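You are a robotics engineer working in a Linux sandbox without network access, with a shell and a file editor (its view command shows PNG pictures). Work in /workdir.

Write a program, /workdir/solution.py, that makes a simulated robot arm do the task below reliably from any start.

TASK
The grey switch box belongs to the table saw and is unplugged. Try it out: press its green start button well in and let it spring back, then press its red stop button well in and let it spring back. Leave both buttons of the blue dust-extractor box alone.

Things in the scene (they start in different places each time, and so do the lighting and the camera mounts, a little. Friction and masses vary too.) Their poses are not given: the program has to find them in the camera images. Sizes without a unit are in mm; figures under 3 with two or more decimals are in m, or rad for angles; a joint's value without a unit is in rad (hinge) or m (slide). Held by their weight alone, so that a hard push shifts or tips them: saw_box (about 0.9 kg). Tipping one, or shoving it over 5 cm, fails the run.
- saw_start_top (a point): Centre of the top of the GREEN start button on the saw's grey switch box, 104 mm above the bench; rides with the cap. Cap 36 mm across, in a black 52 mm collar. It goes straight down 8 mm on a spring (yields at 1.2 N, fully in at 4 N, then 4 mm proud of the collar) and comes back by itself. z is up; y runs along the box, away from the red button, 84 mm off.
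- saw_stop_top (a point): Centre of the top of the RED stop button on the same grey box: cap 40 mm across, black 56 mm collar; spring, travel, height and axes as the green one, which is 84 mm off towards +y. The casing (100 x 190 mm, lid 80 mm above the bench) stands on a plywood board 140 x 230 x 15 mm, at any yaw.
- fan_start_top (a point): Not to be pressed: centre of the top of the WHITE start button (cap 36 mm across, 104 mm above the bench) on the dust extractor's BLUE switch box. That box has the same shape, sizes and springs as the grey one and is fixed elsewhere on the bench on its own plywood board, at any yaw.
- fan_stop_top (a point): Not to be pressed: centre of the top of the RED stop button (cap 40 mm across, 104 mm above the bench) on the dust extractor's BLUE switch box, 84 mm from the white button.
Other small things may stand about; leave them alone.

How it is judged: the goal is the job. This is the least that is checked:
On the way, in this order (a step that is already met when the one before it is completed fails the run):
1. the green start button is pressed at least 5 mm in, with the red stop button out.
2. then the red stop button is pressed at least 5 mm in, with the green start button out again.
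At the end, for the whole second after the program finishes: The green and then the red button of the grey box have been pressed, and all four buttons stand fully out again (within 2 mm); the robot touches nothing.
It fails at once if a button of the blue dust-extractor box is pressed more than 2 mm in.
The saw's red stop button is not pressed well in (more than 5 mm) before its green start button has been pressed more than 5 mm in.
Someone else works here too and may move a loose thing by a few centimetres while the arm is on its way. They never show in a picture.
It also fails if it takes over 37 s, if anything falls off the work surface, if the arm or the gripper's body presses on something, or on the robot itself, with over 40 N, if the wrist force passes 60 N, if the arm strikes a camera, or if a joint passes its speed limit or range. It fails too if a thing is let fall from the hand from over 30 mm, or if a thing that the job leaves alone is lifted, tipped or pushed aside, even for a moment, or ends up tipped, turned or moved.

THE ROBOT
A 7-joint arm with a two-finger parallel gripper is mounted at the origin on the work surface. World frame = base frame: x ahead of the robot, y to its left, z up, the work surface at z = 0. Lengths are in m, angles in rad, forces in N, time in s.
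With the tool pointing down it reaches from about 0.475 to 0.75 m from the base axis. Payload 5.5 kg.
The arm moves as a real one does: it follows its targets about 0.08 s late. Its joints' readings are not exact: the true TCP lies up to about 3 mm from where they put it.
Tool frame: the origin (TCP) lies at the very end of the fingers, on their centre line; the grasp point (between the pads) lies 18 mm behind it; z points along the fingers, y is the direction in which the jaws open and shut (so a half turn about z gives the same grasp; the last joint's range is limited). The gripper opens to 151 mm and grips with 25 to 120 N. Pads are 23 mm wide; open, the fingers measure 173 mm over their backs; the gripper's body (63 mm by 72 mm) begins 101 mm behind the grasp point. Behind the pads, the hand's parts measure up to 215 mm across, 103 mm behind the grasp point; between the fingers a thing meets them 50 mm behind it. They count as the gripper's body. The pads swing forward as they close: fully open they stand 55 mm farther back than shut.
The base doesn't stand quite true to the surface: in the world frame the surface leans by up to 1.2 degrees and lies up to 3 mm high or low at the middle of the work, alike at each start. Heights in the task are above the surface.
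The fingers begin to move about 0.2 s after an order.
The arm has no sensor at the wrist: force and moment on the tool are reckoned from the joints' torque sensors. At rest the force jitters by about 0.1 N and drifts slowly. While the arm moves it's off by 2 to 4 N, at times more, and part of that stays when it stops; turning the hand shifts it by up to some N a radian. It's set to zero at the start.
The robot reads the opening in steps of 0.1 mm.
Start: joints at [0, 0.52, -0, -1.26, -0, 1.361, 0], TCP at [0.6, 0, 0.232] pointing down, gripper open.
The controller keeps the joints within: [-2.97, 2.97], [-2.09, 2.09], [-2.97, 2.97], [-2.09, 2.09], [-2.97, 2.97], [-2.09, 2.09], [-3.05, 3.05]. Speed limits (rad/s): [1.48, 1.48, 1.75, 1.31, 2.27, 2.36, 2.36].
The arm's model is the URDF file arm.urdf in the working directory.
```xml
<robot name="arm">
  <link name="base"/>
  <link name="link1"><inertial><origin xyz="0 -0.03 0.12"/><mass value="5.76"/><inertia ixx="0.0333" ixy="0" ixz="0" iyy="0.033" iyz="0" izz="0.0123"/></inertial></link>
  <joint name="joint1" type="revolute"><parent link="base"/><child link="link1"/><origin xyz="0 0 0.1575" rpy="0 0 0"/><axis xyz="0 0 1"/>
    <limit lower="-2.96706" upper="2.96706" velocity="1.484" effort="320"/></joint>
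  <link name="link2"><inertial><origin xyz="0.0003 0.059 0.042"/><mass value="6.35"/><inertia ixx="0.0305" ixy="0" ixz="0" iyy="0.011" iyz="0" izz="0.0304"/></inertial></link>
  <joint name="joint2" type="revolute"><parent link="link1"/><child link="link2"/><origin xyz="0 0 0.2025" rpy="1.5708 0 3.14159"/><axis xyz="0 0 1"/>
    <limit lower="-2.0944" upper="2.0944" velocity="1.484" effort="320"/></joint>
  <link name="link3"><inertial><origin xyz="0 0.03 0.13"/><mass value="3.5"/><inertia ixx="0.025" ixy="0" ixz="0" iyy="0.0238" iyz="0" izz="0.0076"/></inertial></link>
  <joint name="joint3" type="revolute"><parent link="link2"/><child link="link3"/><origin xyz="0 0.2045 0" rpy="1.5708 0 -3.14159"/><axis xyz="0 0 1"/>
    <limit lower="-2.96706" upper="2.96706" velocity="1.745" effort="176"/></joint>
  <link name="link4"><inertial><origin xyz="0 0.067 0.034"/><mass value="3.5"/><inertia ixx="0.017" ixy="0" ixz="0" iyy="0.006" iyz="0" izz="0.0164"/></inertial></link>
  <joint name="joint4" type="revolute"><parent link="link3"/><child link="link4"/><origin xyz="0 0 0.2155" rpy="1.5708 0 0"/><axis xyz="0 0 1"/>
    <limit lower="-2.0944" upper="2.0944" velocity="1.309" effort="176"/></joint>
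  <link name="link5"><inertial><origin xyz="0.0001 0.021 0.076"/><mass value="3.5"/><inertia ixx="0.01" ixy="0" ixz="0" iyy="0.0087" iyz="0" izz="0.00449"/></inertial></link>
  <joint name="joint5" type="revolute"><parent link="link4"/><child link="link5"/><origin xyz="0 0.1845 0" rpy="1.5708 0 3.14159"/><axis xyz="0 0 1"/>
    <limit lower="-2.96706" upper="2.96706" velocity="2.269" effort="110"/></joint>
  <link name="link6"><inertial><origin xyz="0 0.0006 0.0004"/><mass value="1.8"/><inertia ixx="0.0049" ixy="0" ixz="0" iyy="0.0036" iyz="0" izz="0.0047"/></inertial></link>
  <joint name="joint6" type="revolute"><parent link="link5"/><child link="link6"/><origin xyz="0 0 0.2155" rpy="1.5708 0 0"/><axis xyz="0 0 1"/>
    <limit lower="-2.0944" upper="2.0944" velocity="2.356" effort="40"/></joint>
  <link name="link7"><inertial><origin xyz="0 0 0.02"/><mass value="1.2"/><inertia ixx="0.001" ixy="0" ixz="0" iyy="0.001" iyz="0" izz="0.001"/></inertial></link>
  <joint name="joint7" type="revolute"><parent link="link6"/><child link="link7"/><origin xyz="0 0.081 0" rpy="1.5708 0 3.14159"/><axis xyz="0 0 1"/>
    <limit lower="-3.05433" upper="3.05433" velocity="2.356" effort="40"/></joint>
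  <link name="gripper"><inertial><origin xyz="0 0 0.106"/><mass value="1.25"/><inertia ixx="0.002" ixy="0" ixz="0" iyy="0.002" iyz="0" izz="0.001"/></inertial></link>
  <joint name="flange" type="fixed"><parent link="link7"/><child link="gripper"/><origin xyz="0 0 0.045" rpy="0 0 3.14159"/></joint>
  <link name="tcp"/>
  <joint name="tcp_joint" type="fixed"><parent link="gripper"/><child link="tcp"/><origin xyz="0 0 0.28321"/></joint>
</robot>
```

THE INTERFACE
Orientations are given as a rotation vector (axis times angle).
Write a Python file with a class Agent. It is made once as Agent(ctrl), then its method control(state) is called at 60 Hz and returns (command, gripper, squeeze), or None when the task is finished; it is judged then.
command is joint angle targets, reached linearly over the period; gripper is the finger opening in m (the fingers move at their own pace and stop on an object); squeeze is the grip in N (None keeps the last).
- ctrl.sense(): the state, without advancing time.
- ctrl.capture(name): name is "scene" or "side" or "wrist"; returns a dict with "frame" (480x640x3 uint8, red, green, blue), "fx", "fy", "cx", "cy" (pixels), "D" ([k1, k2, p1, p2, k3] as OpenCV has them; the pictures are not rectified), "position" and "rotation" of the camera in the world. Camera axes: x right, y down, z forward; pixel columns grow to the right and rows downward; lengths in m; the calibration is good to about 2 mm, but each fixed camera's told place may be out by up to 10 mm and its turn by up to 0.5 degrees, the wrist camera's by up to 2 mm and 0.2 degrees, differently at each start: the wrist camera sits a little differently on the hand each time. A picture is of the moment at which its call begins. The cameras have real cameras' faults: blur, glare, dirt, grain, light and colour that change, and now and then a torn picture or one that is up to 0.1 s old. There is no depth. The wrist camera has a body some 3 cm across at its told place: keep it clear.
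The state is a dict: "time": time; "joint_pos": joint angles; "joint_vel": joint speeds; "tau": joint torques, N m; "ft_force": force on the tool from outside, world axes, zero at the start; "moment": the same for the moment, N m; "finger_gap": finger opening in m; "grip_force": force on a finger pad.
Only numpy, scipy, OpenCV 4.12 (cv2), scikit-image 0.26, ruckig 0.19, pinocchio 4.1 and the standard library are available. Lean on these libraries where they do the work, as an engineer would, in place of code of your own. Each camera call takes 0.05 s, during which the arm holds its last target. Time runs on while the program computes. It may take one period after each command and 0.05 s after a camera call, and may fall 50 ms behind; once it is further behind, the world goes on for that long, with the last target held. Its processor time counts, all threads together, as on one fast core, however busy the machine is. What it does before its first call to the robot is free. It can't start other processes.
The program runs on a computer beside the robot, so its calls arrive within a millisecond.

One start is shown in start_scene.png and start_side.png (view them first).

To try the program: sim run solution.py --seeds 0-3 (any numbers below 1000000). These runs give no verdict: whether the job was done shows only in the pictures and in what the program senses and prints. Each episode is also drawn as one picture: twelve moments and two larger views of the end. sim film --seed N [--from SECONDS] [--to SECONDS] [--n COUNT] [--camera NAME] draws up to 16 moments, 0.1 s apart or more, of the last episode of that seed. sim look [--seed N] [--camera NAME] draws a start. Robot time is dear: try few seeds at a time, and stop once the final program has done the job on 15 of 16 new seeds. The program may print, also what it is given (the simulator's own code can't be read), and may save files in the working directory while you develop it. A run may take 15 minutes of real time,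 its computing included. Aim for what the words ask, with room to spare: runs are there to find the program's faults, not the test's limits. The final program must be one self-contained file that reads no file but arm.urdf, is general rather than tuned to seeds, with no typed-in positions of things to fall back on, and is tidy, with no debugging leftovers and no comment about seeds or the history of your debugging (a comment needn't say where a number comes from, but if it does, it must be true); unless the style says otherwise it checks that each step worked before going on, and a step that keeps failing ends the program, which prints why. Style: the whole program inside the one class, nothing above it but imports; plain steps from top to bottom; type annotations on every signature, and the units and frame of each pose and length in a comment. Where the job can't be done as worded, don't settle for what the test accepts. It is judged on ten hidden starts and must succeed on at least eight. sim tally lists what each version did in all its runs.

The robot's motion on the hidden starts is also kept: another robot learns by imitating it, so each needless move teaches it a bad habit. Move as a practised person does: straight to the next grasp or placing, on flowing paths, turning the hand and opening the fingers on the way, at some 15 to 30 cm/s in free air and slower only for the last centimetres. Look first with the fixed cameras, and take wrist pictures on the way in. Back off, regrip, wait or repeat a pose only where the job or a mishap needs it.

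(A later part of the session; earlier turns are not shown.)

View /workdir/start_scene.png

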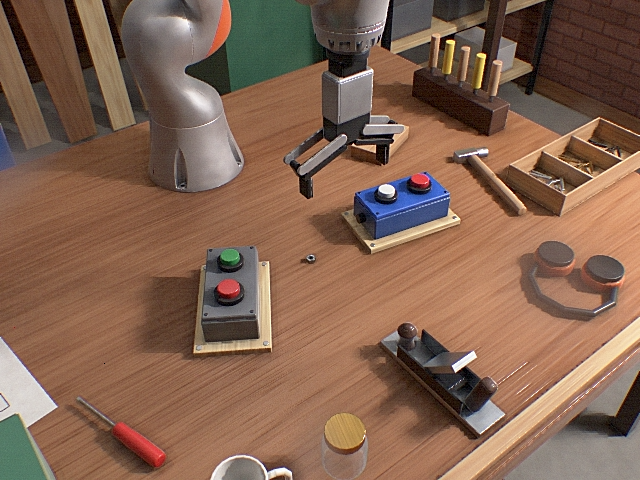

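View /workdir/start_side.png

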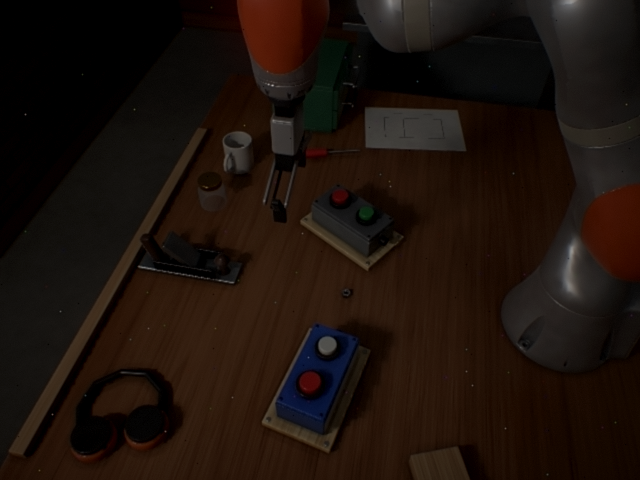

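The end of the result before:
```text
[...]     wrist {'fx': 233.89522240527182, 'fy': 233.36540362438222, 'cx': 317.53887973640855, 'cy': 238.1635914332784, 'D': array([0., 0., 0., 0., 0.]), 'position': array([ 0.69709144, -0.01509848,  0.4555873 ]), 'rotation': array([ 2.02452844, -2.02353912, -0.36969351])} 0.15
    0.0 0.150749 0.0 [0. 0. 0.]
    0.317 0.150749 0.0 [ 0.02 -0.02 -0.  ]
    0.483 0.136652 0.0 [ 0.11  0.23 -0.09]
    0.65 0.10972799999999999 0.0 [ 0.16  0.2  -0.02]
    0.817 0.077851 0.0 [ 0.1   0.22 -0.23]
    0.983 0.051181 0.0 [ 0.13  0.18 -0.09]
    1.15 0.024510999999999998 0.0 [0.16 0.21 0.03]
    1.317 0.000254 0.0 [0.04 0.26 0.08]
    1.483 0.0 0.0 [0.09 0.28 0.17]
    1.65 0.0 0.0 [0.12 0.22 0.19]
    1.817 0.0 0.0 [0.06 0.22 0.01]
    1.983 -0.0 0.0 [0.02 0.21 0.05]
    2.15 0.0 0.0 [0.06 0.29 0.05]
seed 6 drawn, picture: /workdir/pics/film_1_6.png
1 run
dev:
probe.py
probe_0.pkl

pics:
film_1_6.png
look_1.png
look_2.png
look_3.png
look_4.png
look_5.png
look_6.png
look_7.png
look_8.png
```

```bash
cd /workdir; python3 -c "
import cv2,numpy as np,pickle
L=pickle.load(open('dev/probe_0.pkl','rb'))
im=[l[1]['frame'][:,:,::-1] for l in L]
cv2.imwrite('m.png',np.vstack([np.hstack(im[i:i+3]) for i in (0,3)]))
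import pinocchio as pin
from scipy.spatial.transform import Rotation as R
m=pin.buildModelFromUrdf('arm.urdf');d=m.createData()
pin.framesForwardKinematics(m,d,L[2][2]['joint_pos']);T=d.oMf[m.getFrameId('tcp')];print(T)
p=L[2][1];print(T.inverse()*pin.SE3(R.from_rotvec(p['rotation']).as_matrix(),p['position']))
"; sim tally
```

View /workdir/m.png

```text
  R =
           1 -1.04541e-05  1.10991e-06
-1.04541e-05           -1 -9.87765e-06
 1.11001e-06  9.87764e-06           -1
  p =     0.600009 -8.40035e-06     0.232006

  R =
   0.0005614    -0.935279     -0.35391
           1  0.000408263  0.000507362
-0.000330037     -0.35391     0.935279
  p = 0.0970831 0.0150913 -0.223581

version 1, dev/probe.py: 1 runs, on seeds 6; peak wrist force 0 N, highest fall 0 mm, largest shift of a thing to be left alone 0 mm
The program as it stands hasn't run.
```

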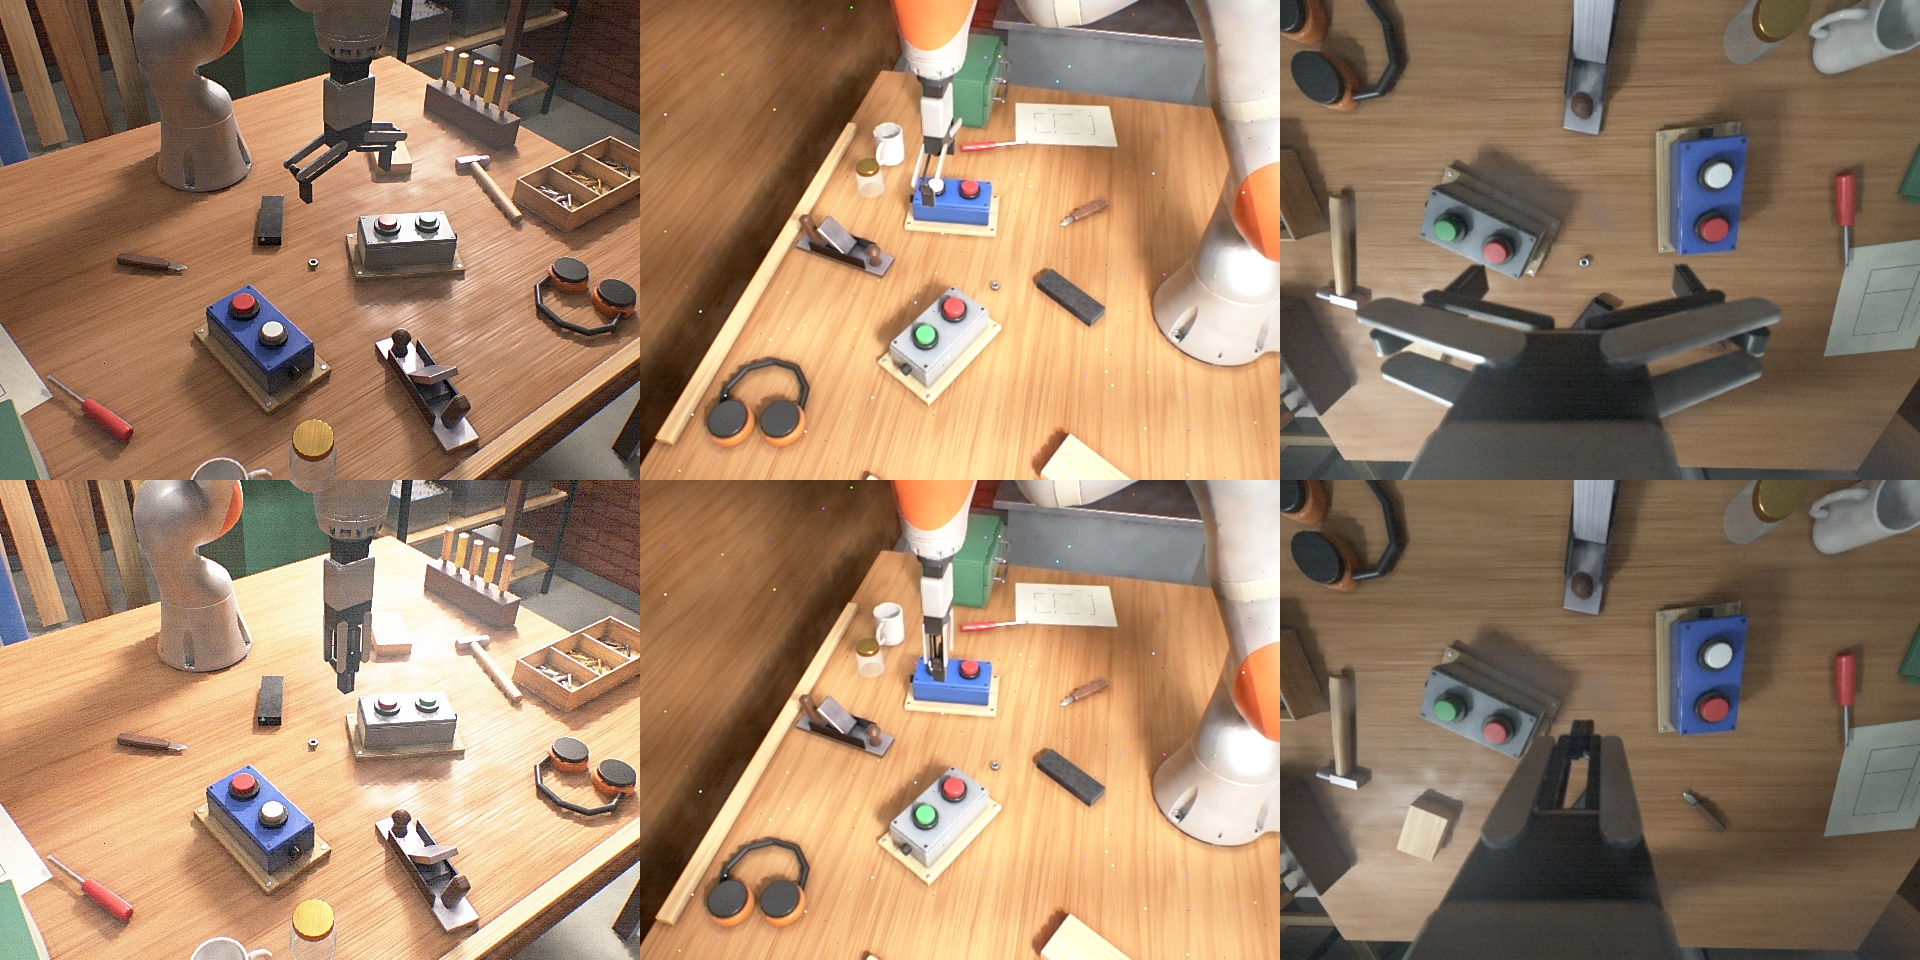

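```bash
cd /workdir; mkdir -p dev/looks; time (for s in $(seq 0 39); do for c in scene side wrist; do f=$(sim look --seed $s --camera $c | awk '{print $2}'); mv $f dev/looks/${c}_$s.png; done; done); python3 -c "
import cv2,numpy as np
for c,(x0,x1,y0,y1) in dict(scene=(120,520,150,400),side=(140,480,150,470),wrist=(70,570,100,320)).items():
    im=[cv2.imread(f'dev/looks/{c}_{i}.png')[y0:y1,x0:x1].copy() for i in range(40)]
    for i,m in enumerate(im): cv2.putText(m,str(i),(5,20),0,.7,(0,255,255),2)
    n=4 if c=='wrist' else 5
    cv2.imwrite(f'dev/m_{c}.png',np.vstack([np.hstack(im[i:i+n]) for i in range(0,40,n)]))
"
```

View /workdir/dev/m_scene.png

View /workdir/dev/m_side.png

View /workdir/dev/m_wrist.png

```text

real	2m18.879s
user	0m3.183s
sys	0m1.174s
```

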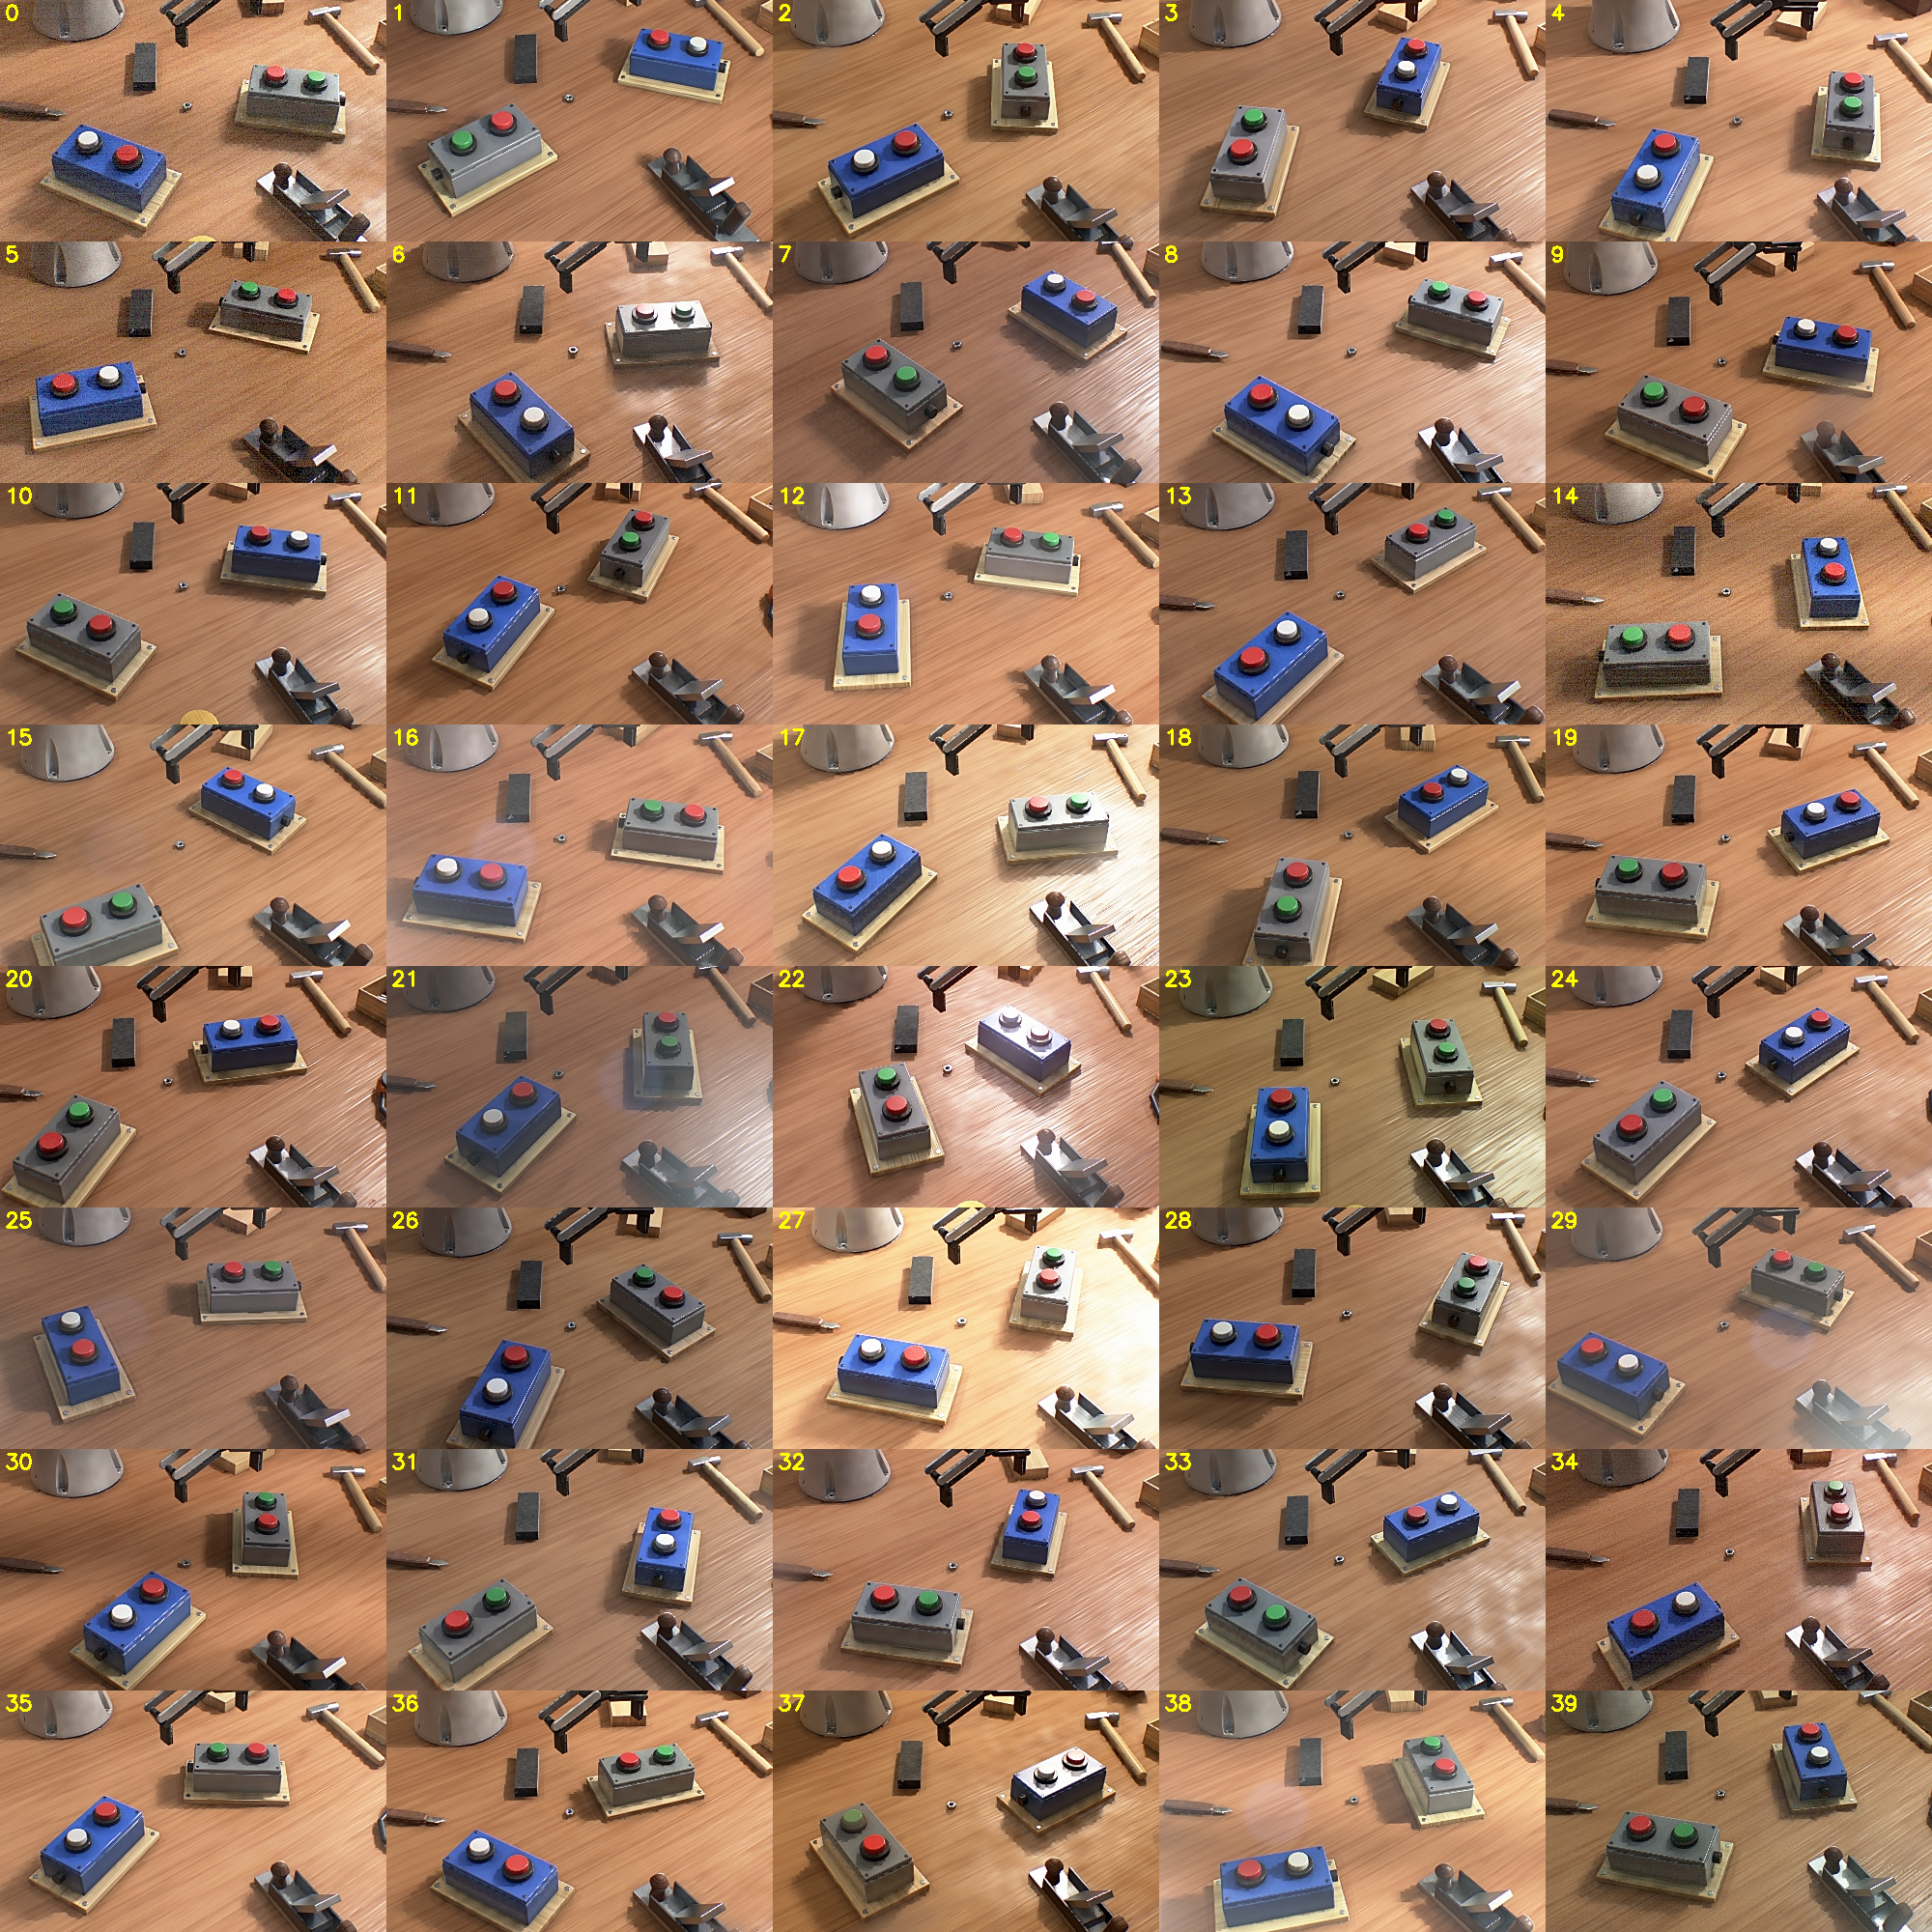

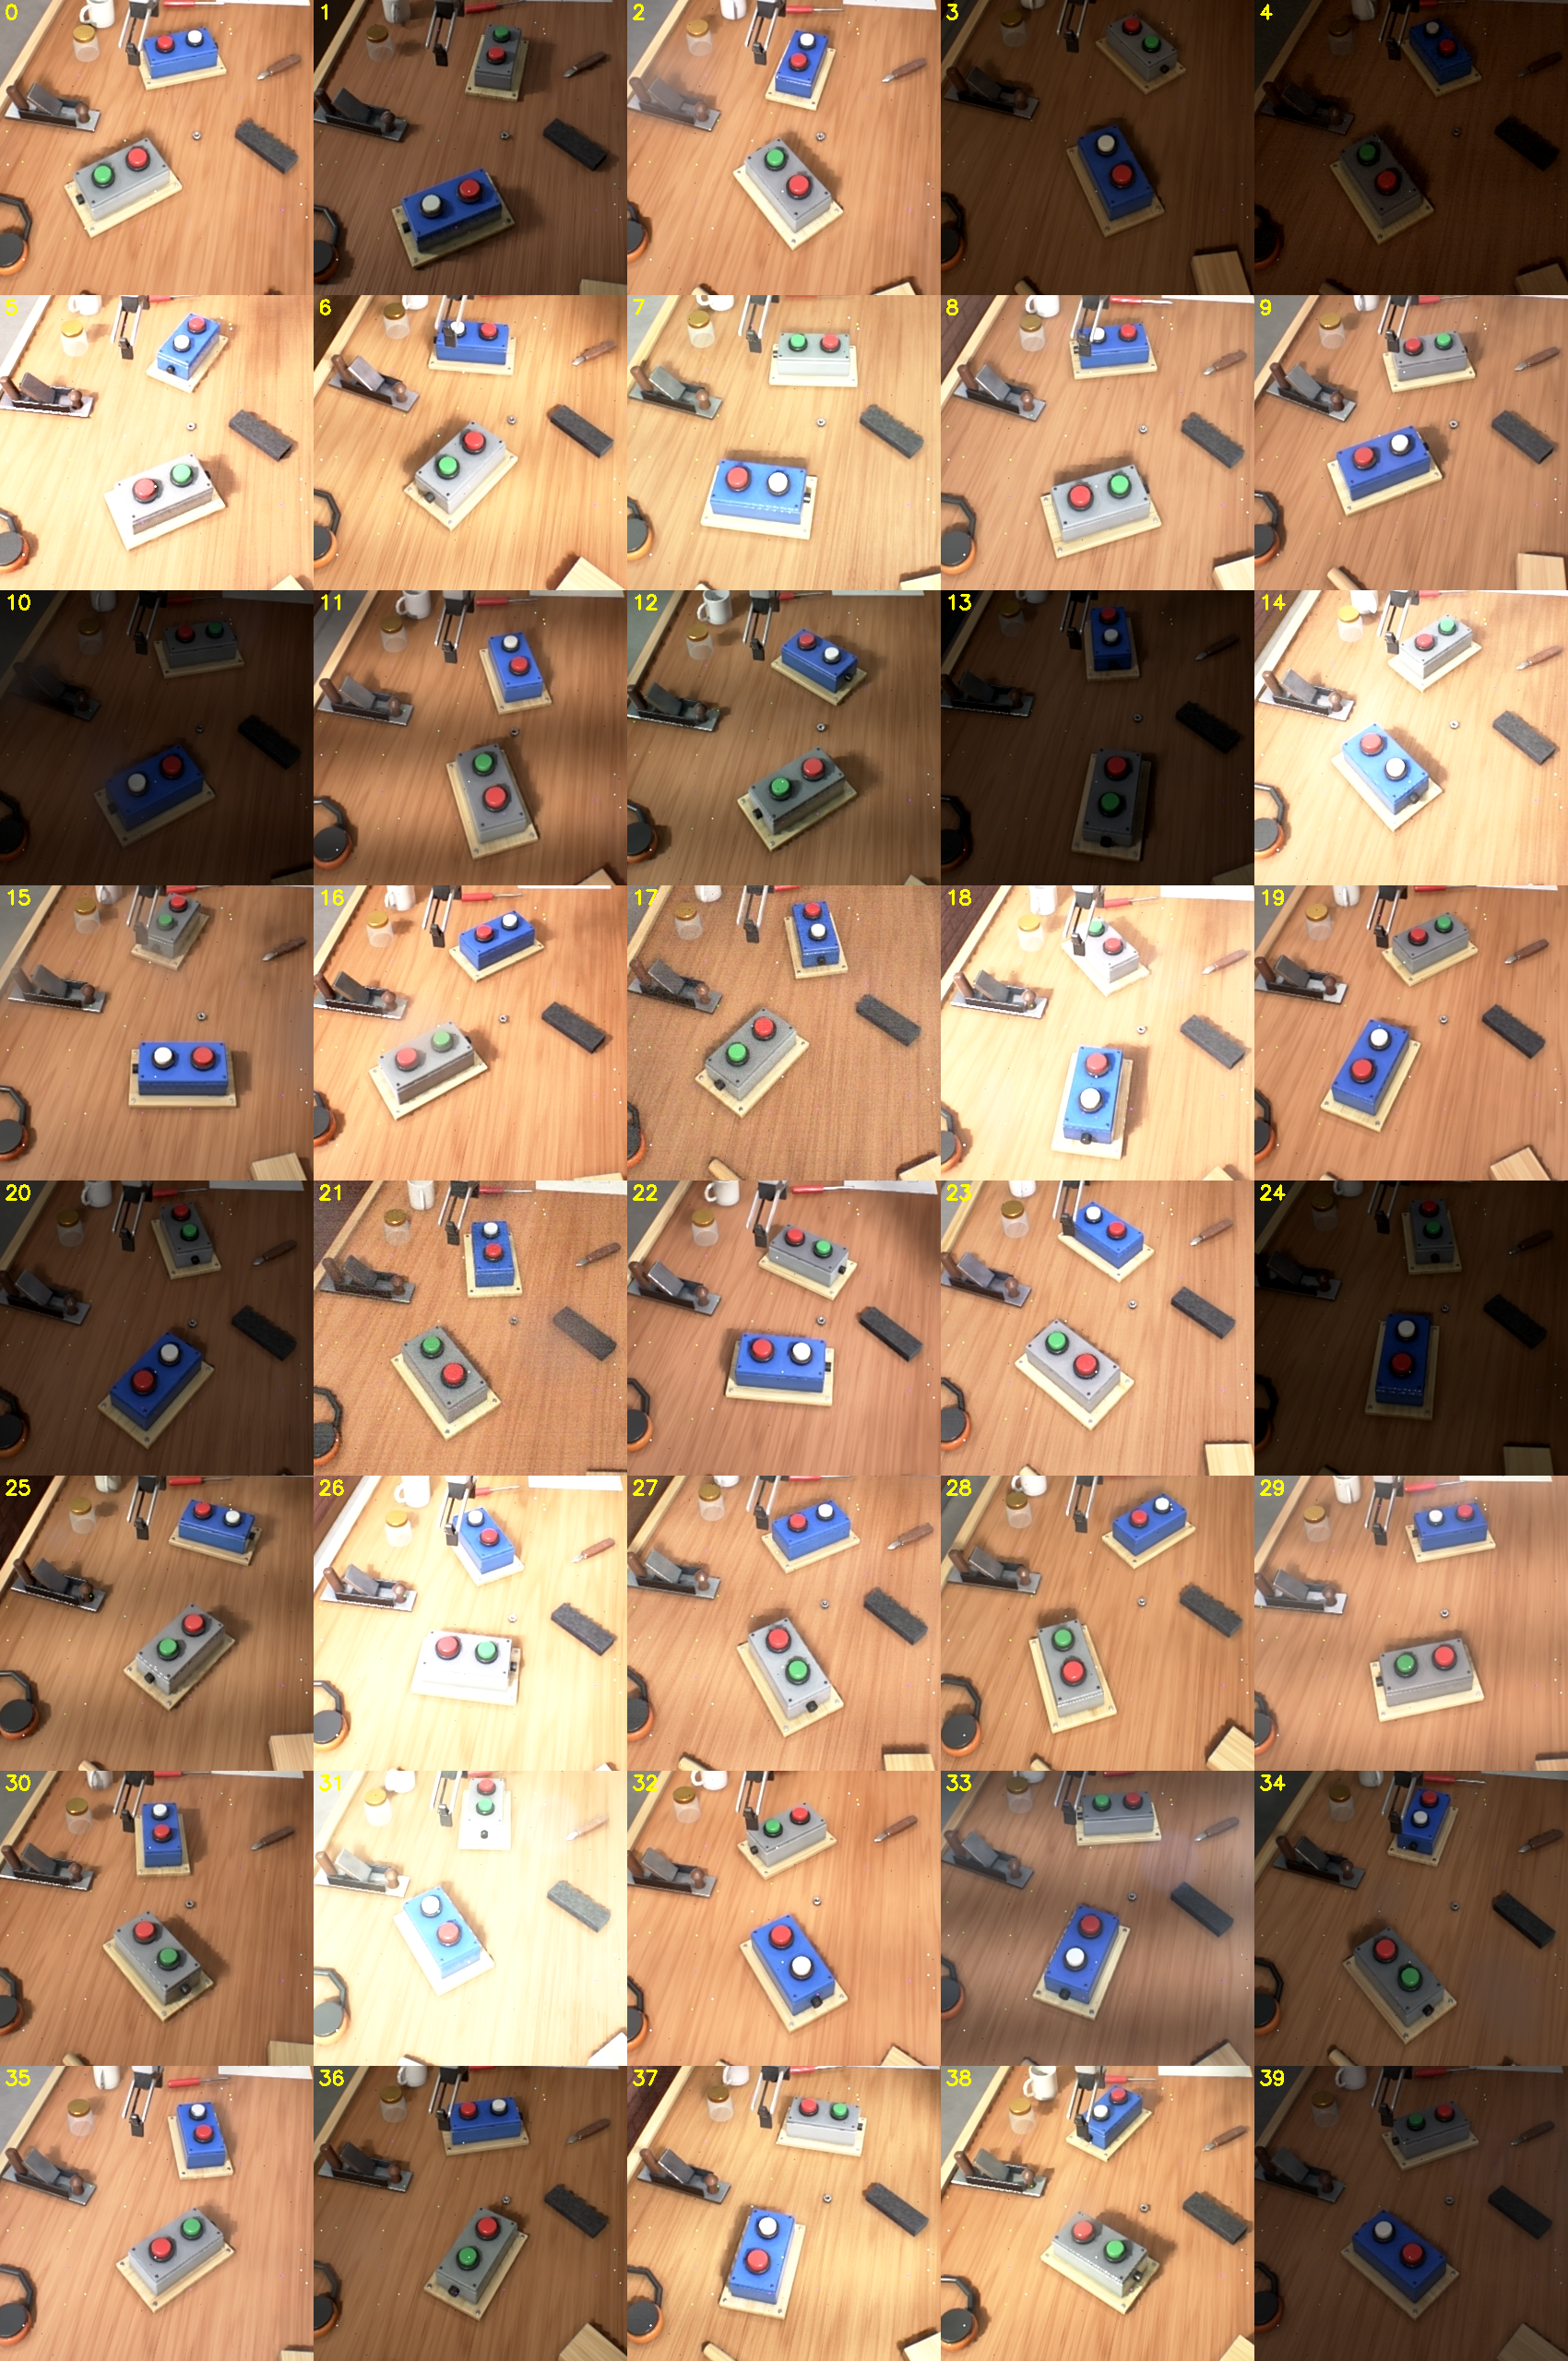

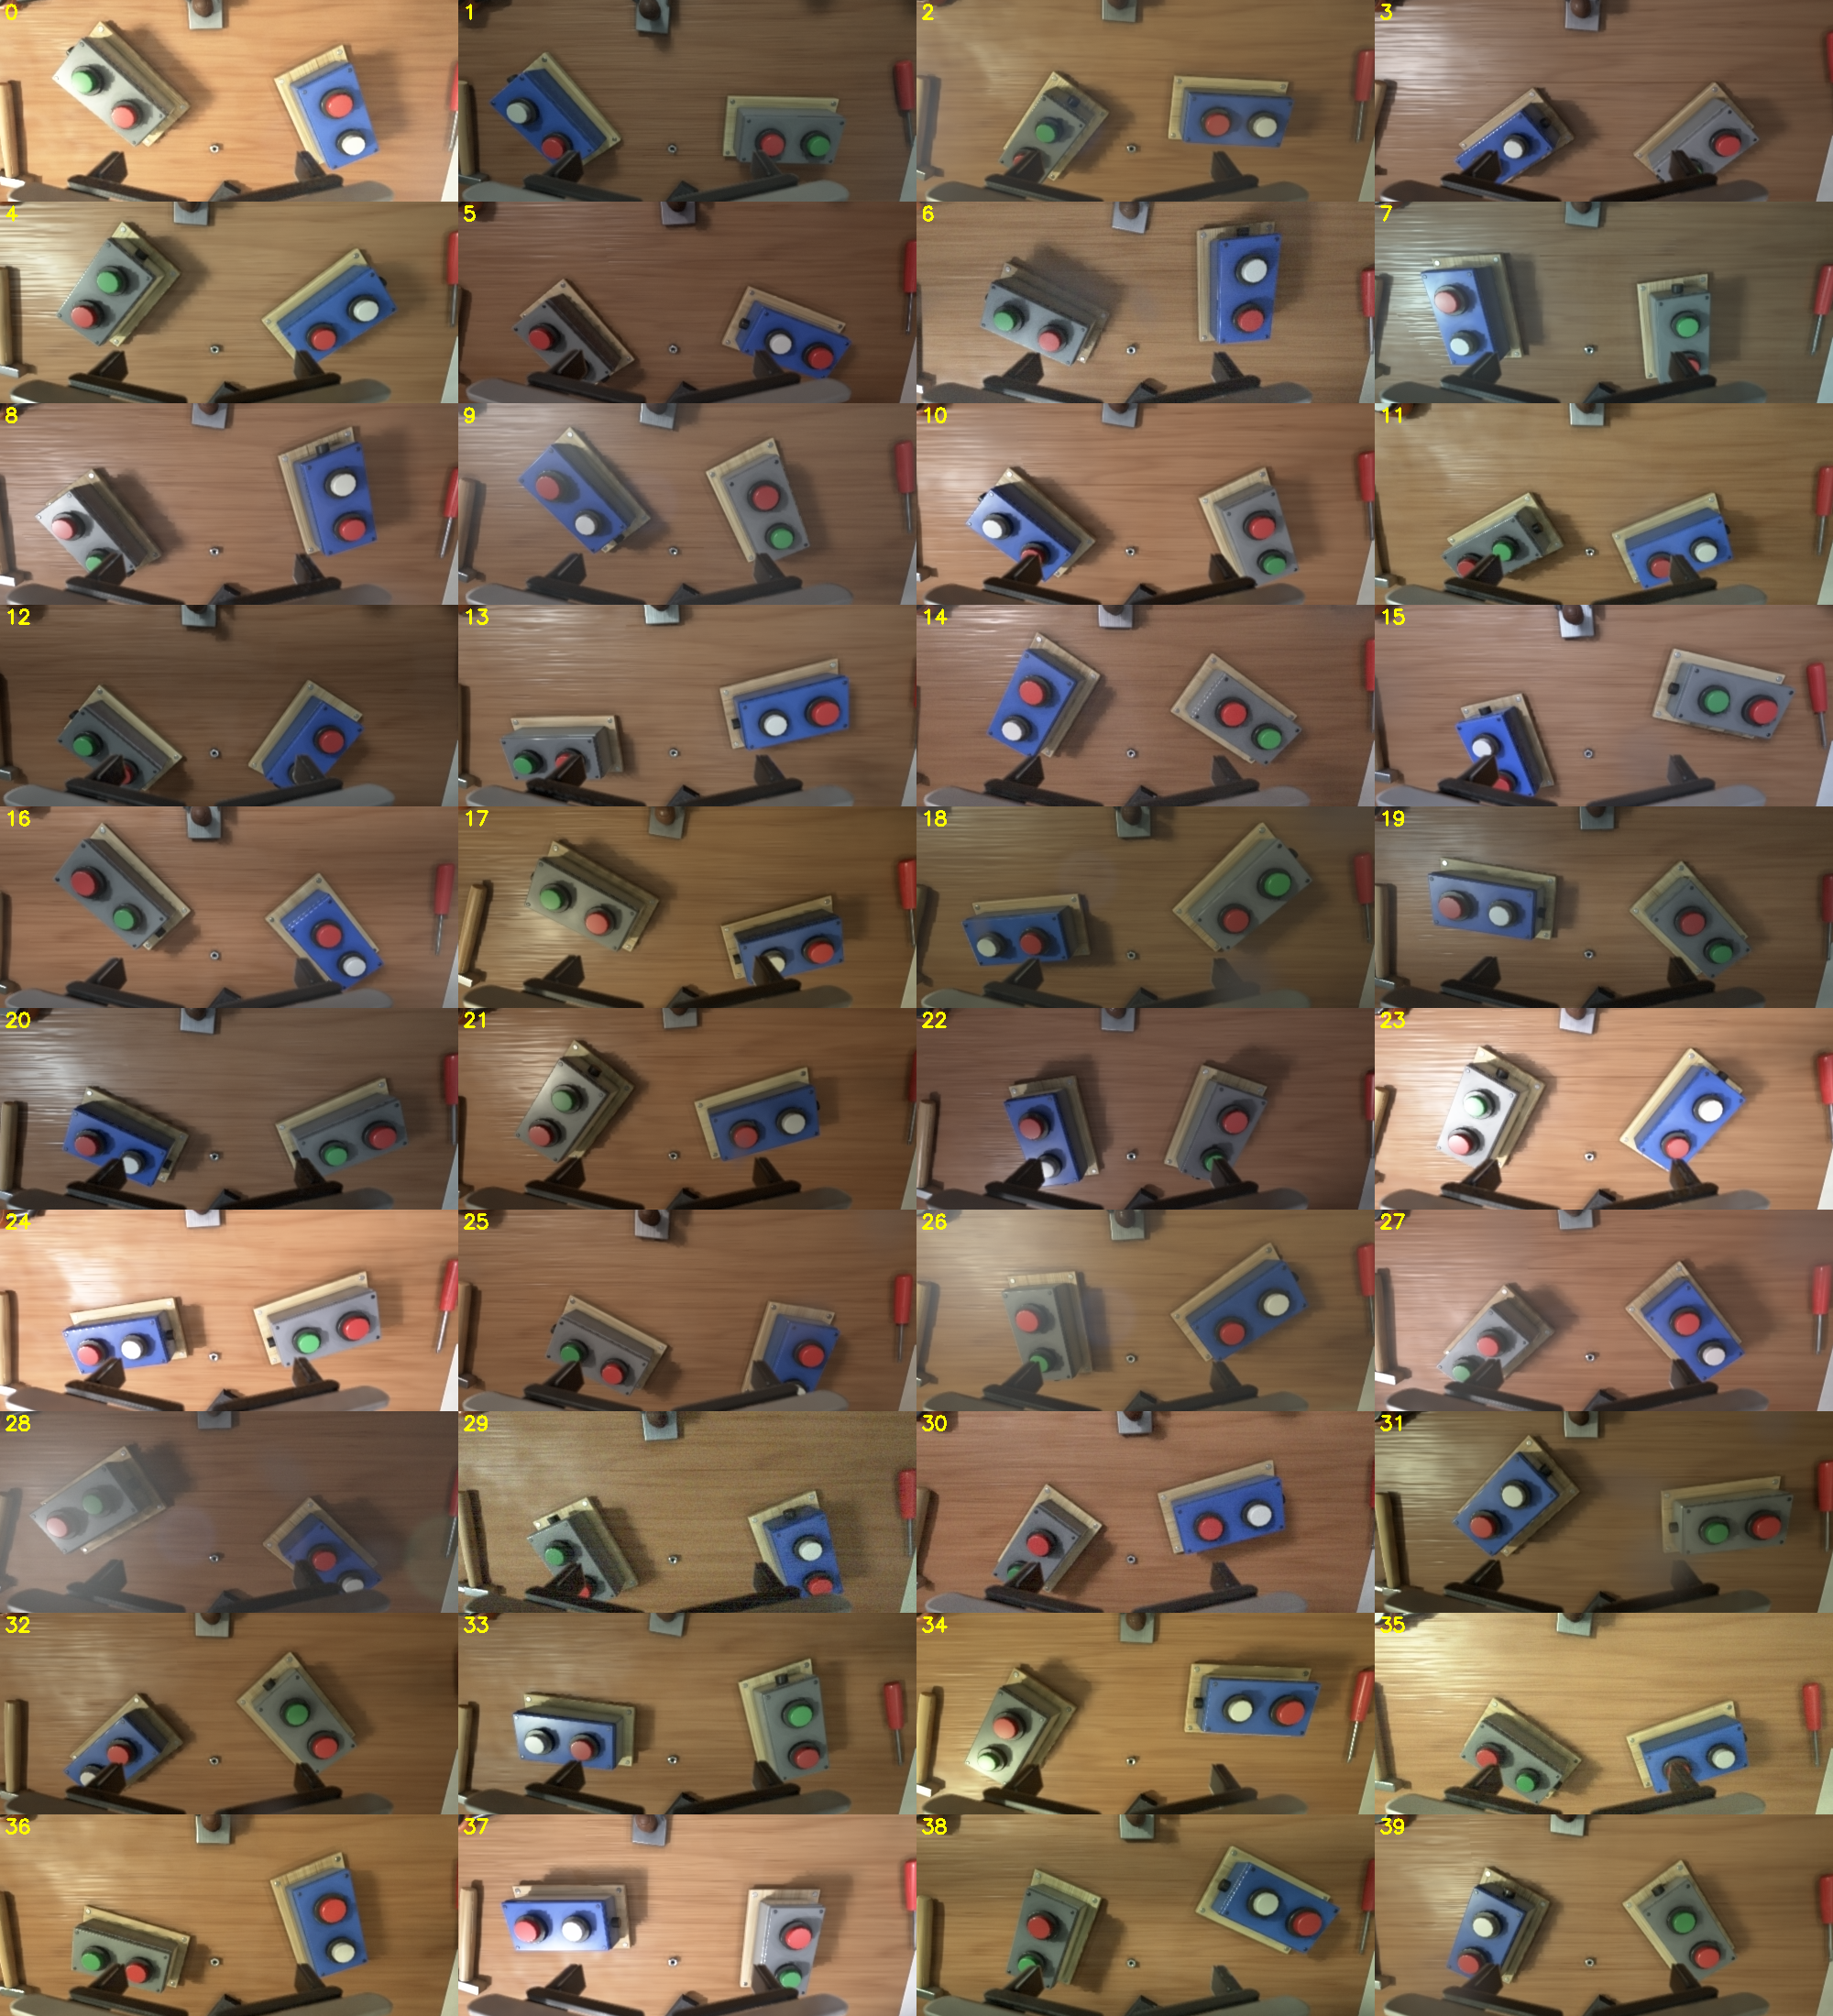

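```bash
cd /workdir; cat > dev/det.py <<'E'
import cv2,numpy as np,pickle,time
from scipy.spatial.transform import Rotation as R
cv2.setNumThreads(1)
L=pickle.load(open('dev/probe_0.pkl','rb'));cal={l[0]:l[1] for l in L[:3]}
def plan(p,c,half,res,z=.099):
    n=int(2*half/res)+1; o=np.array([c[0]-half,c[1]-half,z])
    K=np.array([[p['fx'],0,p['cx']],[0,p['fy'],p['cy']],[0,0,1]])
    H=K@R.from_rotvec(p['rotation']).as_matrix().T@np.column_stack([[res,0,0],[0,res,0],o-p['position']])
    return cv2.warpPerspective(p['frame'],H,(n,n),flags=cv2.INTER_LINEAR|cv2.WARP_INVERSE_MAP,borderMode=cv2.BORDER_REPLICATE),o
def score(v,ch,rad,res):
    k=int(.036/res); d=np.hypot(*np.mgrid[-k:k+1,-k:k+1])*res
    a=(d<=rad);b=(d>rad)&(d<=rad+.014)
    ker=(a/a.sum()-b/b.sum()).astype(np.float32)
    lg=np.log(v.astype(np.float32)+15)
    return np.minimum(*[cv2.filter2D(lg[...,ch]-lg[...,o],-1,ker) for o in range(3) if o!=ch])
for s in range(40):
    row=f'{s:2d}'
    for c in cal:
        p=dict(cal[c]);p['frame']=cv2.imread(f'dev/looks/{c}_{s}.png')[:,:,::-1].copy()
        t=time.process_time();res=.004
        v,o=plan(p,(.55,0),.55,res)
        g=score(v,1,.018,res);r=score(v,0,.02,res)
        k=int(.095/res);d=np.hypot(*np.mgrid[-k:k+1,-k:k+1])*res
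        ring=(abs(d-.084)<.006).astype(np.uint8)
        rr=cv2.dilate(r,ring)
        pr=np.minimum(g,rr);_,m,_,l=cv2.minMaxLoc(pr);t=time.process_time()-t
        gg,rv=g[l[1],l[0]],rr[l[1],l[0]]
        cv2.circle(pr,l,10,0,-1)
        row+=f' | {c} {o[0]+l[0]*res:.2f} {o[1]+l[1]*res:+.2f} g{gg:.2f} r{rv:.2f} 2nd {pr.max():.2f} {t*1e3:.0f}ms'
    print(row)
E
python3 dev/det.py
```

```text
 0 | scene 0.63 +0.23 g0.23 r0.52 2nd 0.11 24ms | side 0.63 +0.27 g0.32 r0.56 2nd 0.07 21ms | wrist 0.64 +0.22 g0.19 r0.38 2nd 0.06 21ms
 1 | scene 0.51 -0.26 g0.37 r0.64 2nd 0.08 21ms | side 0.54 -0.21 g0.30 r0.64 2nd 0.09 22ms | wrist 0.52 -0.26 g0.29 r0.58 2nd 0.08 21ms
 2 | scene 0.54 +0.13 g0.33 r0.57 2nd 0.07 21ms | side 0.55 +0.21 g0.33 r0.61 2nd 0.07 21ms | wrist 0.55 +0.15 g0.16 r0.12 2nd 0.05 22ms
 3 | scene 0.48 -0.20 g0.42 r0.78 2nd 0.09 21ms | side 0.48 -0.18 g0.33 r0.59 2nd 0.10 22ms | wrist 0.70 -0.41 g0.06 r0.13 2nd 0.06 21ms
 4 | scene 0.68 +0.16 g0.33 r0.55 2nd 0.08 21ms | side 0.63 +0.21 g0.47 r0.81 2nd 0.12 21ms | wrist 0.64 +0.18 g0.27 r0.53 2nd 0.07 22ms
 5 | scene 0.46 +0.19 g0.29 r0.65 2nd 0.11 21ms | side 0.47 +0.25 g0.13 r0.27 2nd 0.10 22ms | wrist 0.68 -0.41 g0.07 r0.12 2nd 0.07 21ms
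 6 | scene 0.58 +0.22 g0.07 r0.17 2nd 0.06 21ms | side 0.58 +0.25 g0.27 r0.54 2nd 0.06 21ms | wrist 0.58 +0.23 g0.23 r0.42 2nd 0.06 21ms
 7 | scene 0.56 -0.16 g0.34 r0.70 2nd 0.07 21ms | side 0.58 -0.14 g0.15 r0.37 2nd 0.06 21ms | wrist 0.57 -0.17 g0.27 r0.21 2nd 0.06 21ms
 8 | scene 0.50 +0.24 g0.29 r0.50 2nd 0.11 21ms | side 0.48 +0.27 g0.28 r0.55 2nd 0.06 21ms | wrist 0.50 +0.23 g0.17 r0.25 2nd 0.06 21ms
 9 | scene 0.57 -0.22 g0.41 r0.73 2nd 0.10 20ms | side 0.53 -0.16 g0.26 r0.48 2nd 0.06 21ms | wrist 0.55 -0.19 g0.27 r0.52 2nd 0.05 21ms
10 | scene 0.46 -0.26 g0.36 r0.72 2nd 0.08 20ms | side 0.47 -0.20 g0.27 r0.64 2nd 0.10 20ms | wrist 0.49 -0.26 g0.30 r0.61 2nd 0.07 21ms
11 | scene 0.48 +0.15 g0.33 r0.59 2nd 0.07 21ms | side 0.50 +0.24 g0.35 r0.64 2nd 0.06 21ms | wrist 0.52 +0.17 g0.31 r0.40 2nd 0.07 21ms
12 | scene 0.52 +0.22 g0.24 r0.49 2nd 0.06 21ms | side 0.52 +0.30 g0.36 r0.68 2nd 0.05 21ms | wrist 0.54 +0.24 g0.31 r0.33 2nd 0.06 21ms
13 | scene 0.47 +0.29 g0.30 r0.70 2nd 0.07 21ms | side 0.48 +0.32 g0.47 r0.85 2nd 0.13 21ms | wrist 0.49 +0.29 g0.22 r0.22 2nd 0.07 21ms
14 | scene 0.55 -0.25 g0.41 r0.64 2nd 0.08 21ms | side 0.53 -0.19 g0.13 r0.28 2nd 0.06 21ms | wrist 0.55 -0.24 g0.33 r0.69 2nd 0.06 21ms
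15 | scene 0.64 -0.23 g0.34 r0.66 2nd 0.08 20ms | side 0.60 -0.19 g0.21 r0.56 2nd 0.11 21ms | wrist 0.62 -0.21 g0.31 r0.63 2nd 0.10 21ms
16 | scene 0.58 +0.14 g0.22 r0.47 2nd 0.06 20ms | side 0.60 +0.21 g0.16 r0.32 2nd 0.06 21ms | wrist 0.59 +0.16 g0.28 r0.62 2nd 0.05 21ms
17 | scene 0.61 +0.21 g0.22 r0.43 2nd 0.07 20ms | side 0.62 +0.25 g0.29 r0.56 2nd 0.07 21ms | wrist 0.62 +0.21 g0.23 r0.42 2nd 0.07 21ms
18 | scene 0.65 -0.23 g0.42 r0.65 2nd 0.06 20ms | side 0.62 -0.15 g0.13 r0.28 2nd 0.07 21ms | wrist 0.65 -0.23 g0.32 r0.52 2nd 0.05 21ms
19 | scene 0.52 -0.25 g0.38 r0.73 2nd 0.08 21ms | side 0.54 -0.19 g0.26 r0.56 2nd 0.07 21ms | wrist 0.52 -0.23 g0.27 r0.54 2nd 0.06 21ms
20 | scene 0.53 -0.26 g0.40 r0.78 2nd 0.07 21ms | side 0.53 -0.13 g0.31 r0.67 2nd 0.13 21ms | wrist 0.52 -0.21 g0.29 r0.57 2nd 0.07 20ms
21 | scene 0.58 +0.18 g0.19 r0.36 2nd 0.05 20ms | side 0.61 +0.24 g0.29 r0.65 2nd 0.06 21ms | wrist 0.62 +0.19 g0.18 r0.43 2nd 0.08 21ms
22 | scene 0.48 -0.16 g0.35 r0.59 2nd 0.08 20ms | side 0.50 -0.08 g0.29 r0.54 2nd 0.07 21ms | wrist 0.51 -0.15 g0.21 r0.56 2nd 0.06 21ms
23 | scene 0.61 +0.17 g0.34 r0.53 2nd 0.07 21ms | side 0.62 +0.23 g0.31 r0.57 2nd 0.08 22ms | wrist 0.62 +0.19 g0.10 r0.23 2nd 0.08 21ms
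24 | scene 0.53 -0.18 g0.38 r0.72 2nd 0.08 22ms | side 0.56 -0.15 g0.43 r0.80 2nd 0.10 22ms | wrist 0.55 -0.16 g0.32 r0.63 2nd 0.07 21ms
25 | scene 0.53 +0.20 g0.26 r0.55 2nd 0.07 21ms | side 0.50 +0.23 g0.33 r0.60 2nd 0.08 21ms | wrist 0.53 +0.19 g0.30 r0.62 2nd 0.06 21ms
26 | scene 0.53 +0.15 g0.33 r0.76 2nd 0.08 20ms | side 0.49 +0.24 g0.15 r0.27 2nd 0.07 21ms | wrist 0.51 +0.18 g0.15 r0.37 2nd 0.05 21ms
27 | scene 0.51 +0.24 g0.23 r0.48 2nd 0.07 21ms | side 0.49 +0.29 g0.29 r0.51 2nd 0.05 21ms | wrist 0.49 +0.25 g0.12 r0.38 2nd 0.05 21ms
28 | scene 0.62 +0.21 g0.25 r0.50 2nd 0.09 20ms | side 0.60 +0.23 g0.28 r0.54 2nd 0.05 21ms | wrist 0.62 +0.21 g0.06 r0.10 2nd 0.05 21ms
29 | scene 0.53 +0.19 g0.19 r0.47 2nd 0.07 21ms | side 0.53 +0.28 g0.28 r0.56 2nd 0.05 22ms | wrist 0.53 +0.22 g0.23 r0.34 2nd 0.09 21ms
30 | scene 0.49 +0.21 g0.27 r0.73 2nd 0.07 20ms | side 0.50 +0.27 g0.32 r0.61 2nd 0.07 21ms | wrist 0.49 +0.23 g0.11 r0.68 2nd 0.07 21ms
31 | scene 0.56 -0.21 g0.36 r0.73 2nd 0.08 21ms | side 0.58 -0.19 g0.10 r0.24 2nd 0.04 22ms | wrist 0.57 -0.22 g0.25 r0.60 2nd 0.08 21ms
32 | scene 0.62 -0.15 g0.37 r0.82 2nd 0.08 20ms | side 0.63 -0.09 g0.26 r0.50 2nd 0.07 21ms | wrist 0.61 -0.13 g0.28 r0.64 2nd 0.07 21ms
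33 | scene 0.61 -0.23 g0.39 r0.71 2nd 0.06 20ms | side 0.62 -0.20 g0.23 r0.44 2nd 0.05 21ms | wrist 0.61 -0.21 g0.31 r0.56 2nd 0.07 21ms
34 | scene 0.49 +0.28 g0.16 r0.35 2nd 0.12 21ms | side 0.51 +0.32 g0.36 r0.74 2nd 0.12 21ms | wrist 0.52 +0.27 g0.09 r0.42 2nd 0.07 21ms
35 | scene 0.46 +0.10 g0.28 r0.57 2nd 0.07 21ms | side 0.46 +0.20 g0.31 r0.64 2nd 0.06 21ms | wrist 0.47 +0.13 g0.27 r0.51 2nd 0.07 21ms
36 | scene 0.54 +0.20 g0.30 r0.67 2nd 0.07 20ms | side 0.52 +0.28 g0.33 r0.76 2nd 0.08 21ms | wrist 0.52 +0.23 g0.27 r0.59 2nd 0.08 22ms
37 | scene 0.48 -0.23 g0.19 r0.87 2nd 0.07 21ms | side 0.47 -0.17 g0.24 r0.43 2nd 0.06 22ms | wrist 0.49 -0.21 g0.25 r0.52 2nd 0.07 21ms
38 | scene 0.51 +0.22 g0.25 r0.56 2nd 0.05 21ms | side 0.48 +0.26 g0.32 r0.40 2nd 0.06 22ms | wrist 0.52 +0.20 g0.21 r0.63 2nd 0.10 21ms
39 | scene 0.58 -0.17 g0.34 r0.73 2nd 0.09 21ms | side 0.59 -0.11 g0.29 r0.61 2nd 0.07 22ms | wrist 0.60 -0.15 g0.30 r0.63 2nd 0.07 21ms
```

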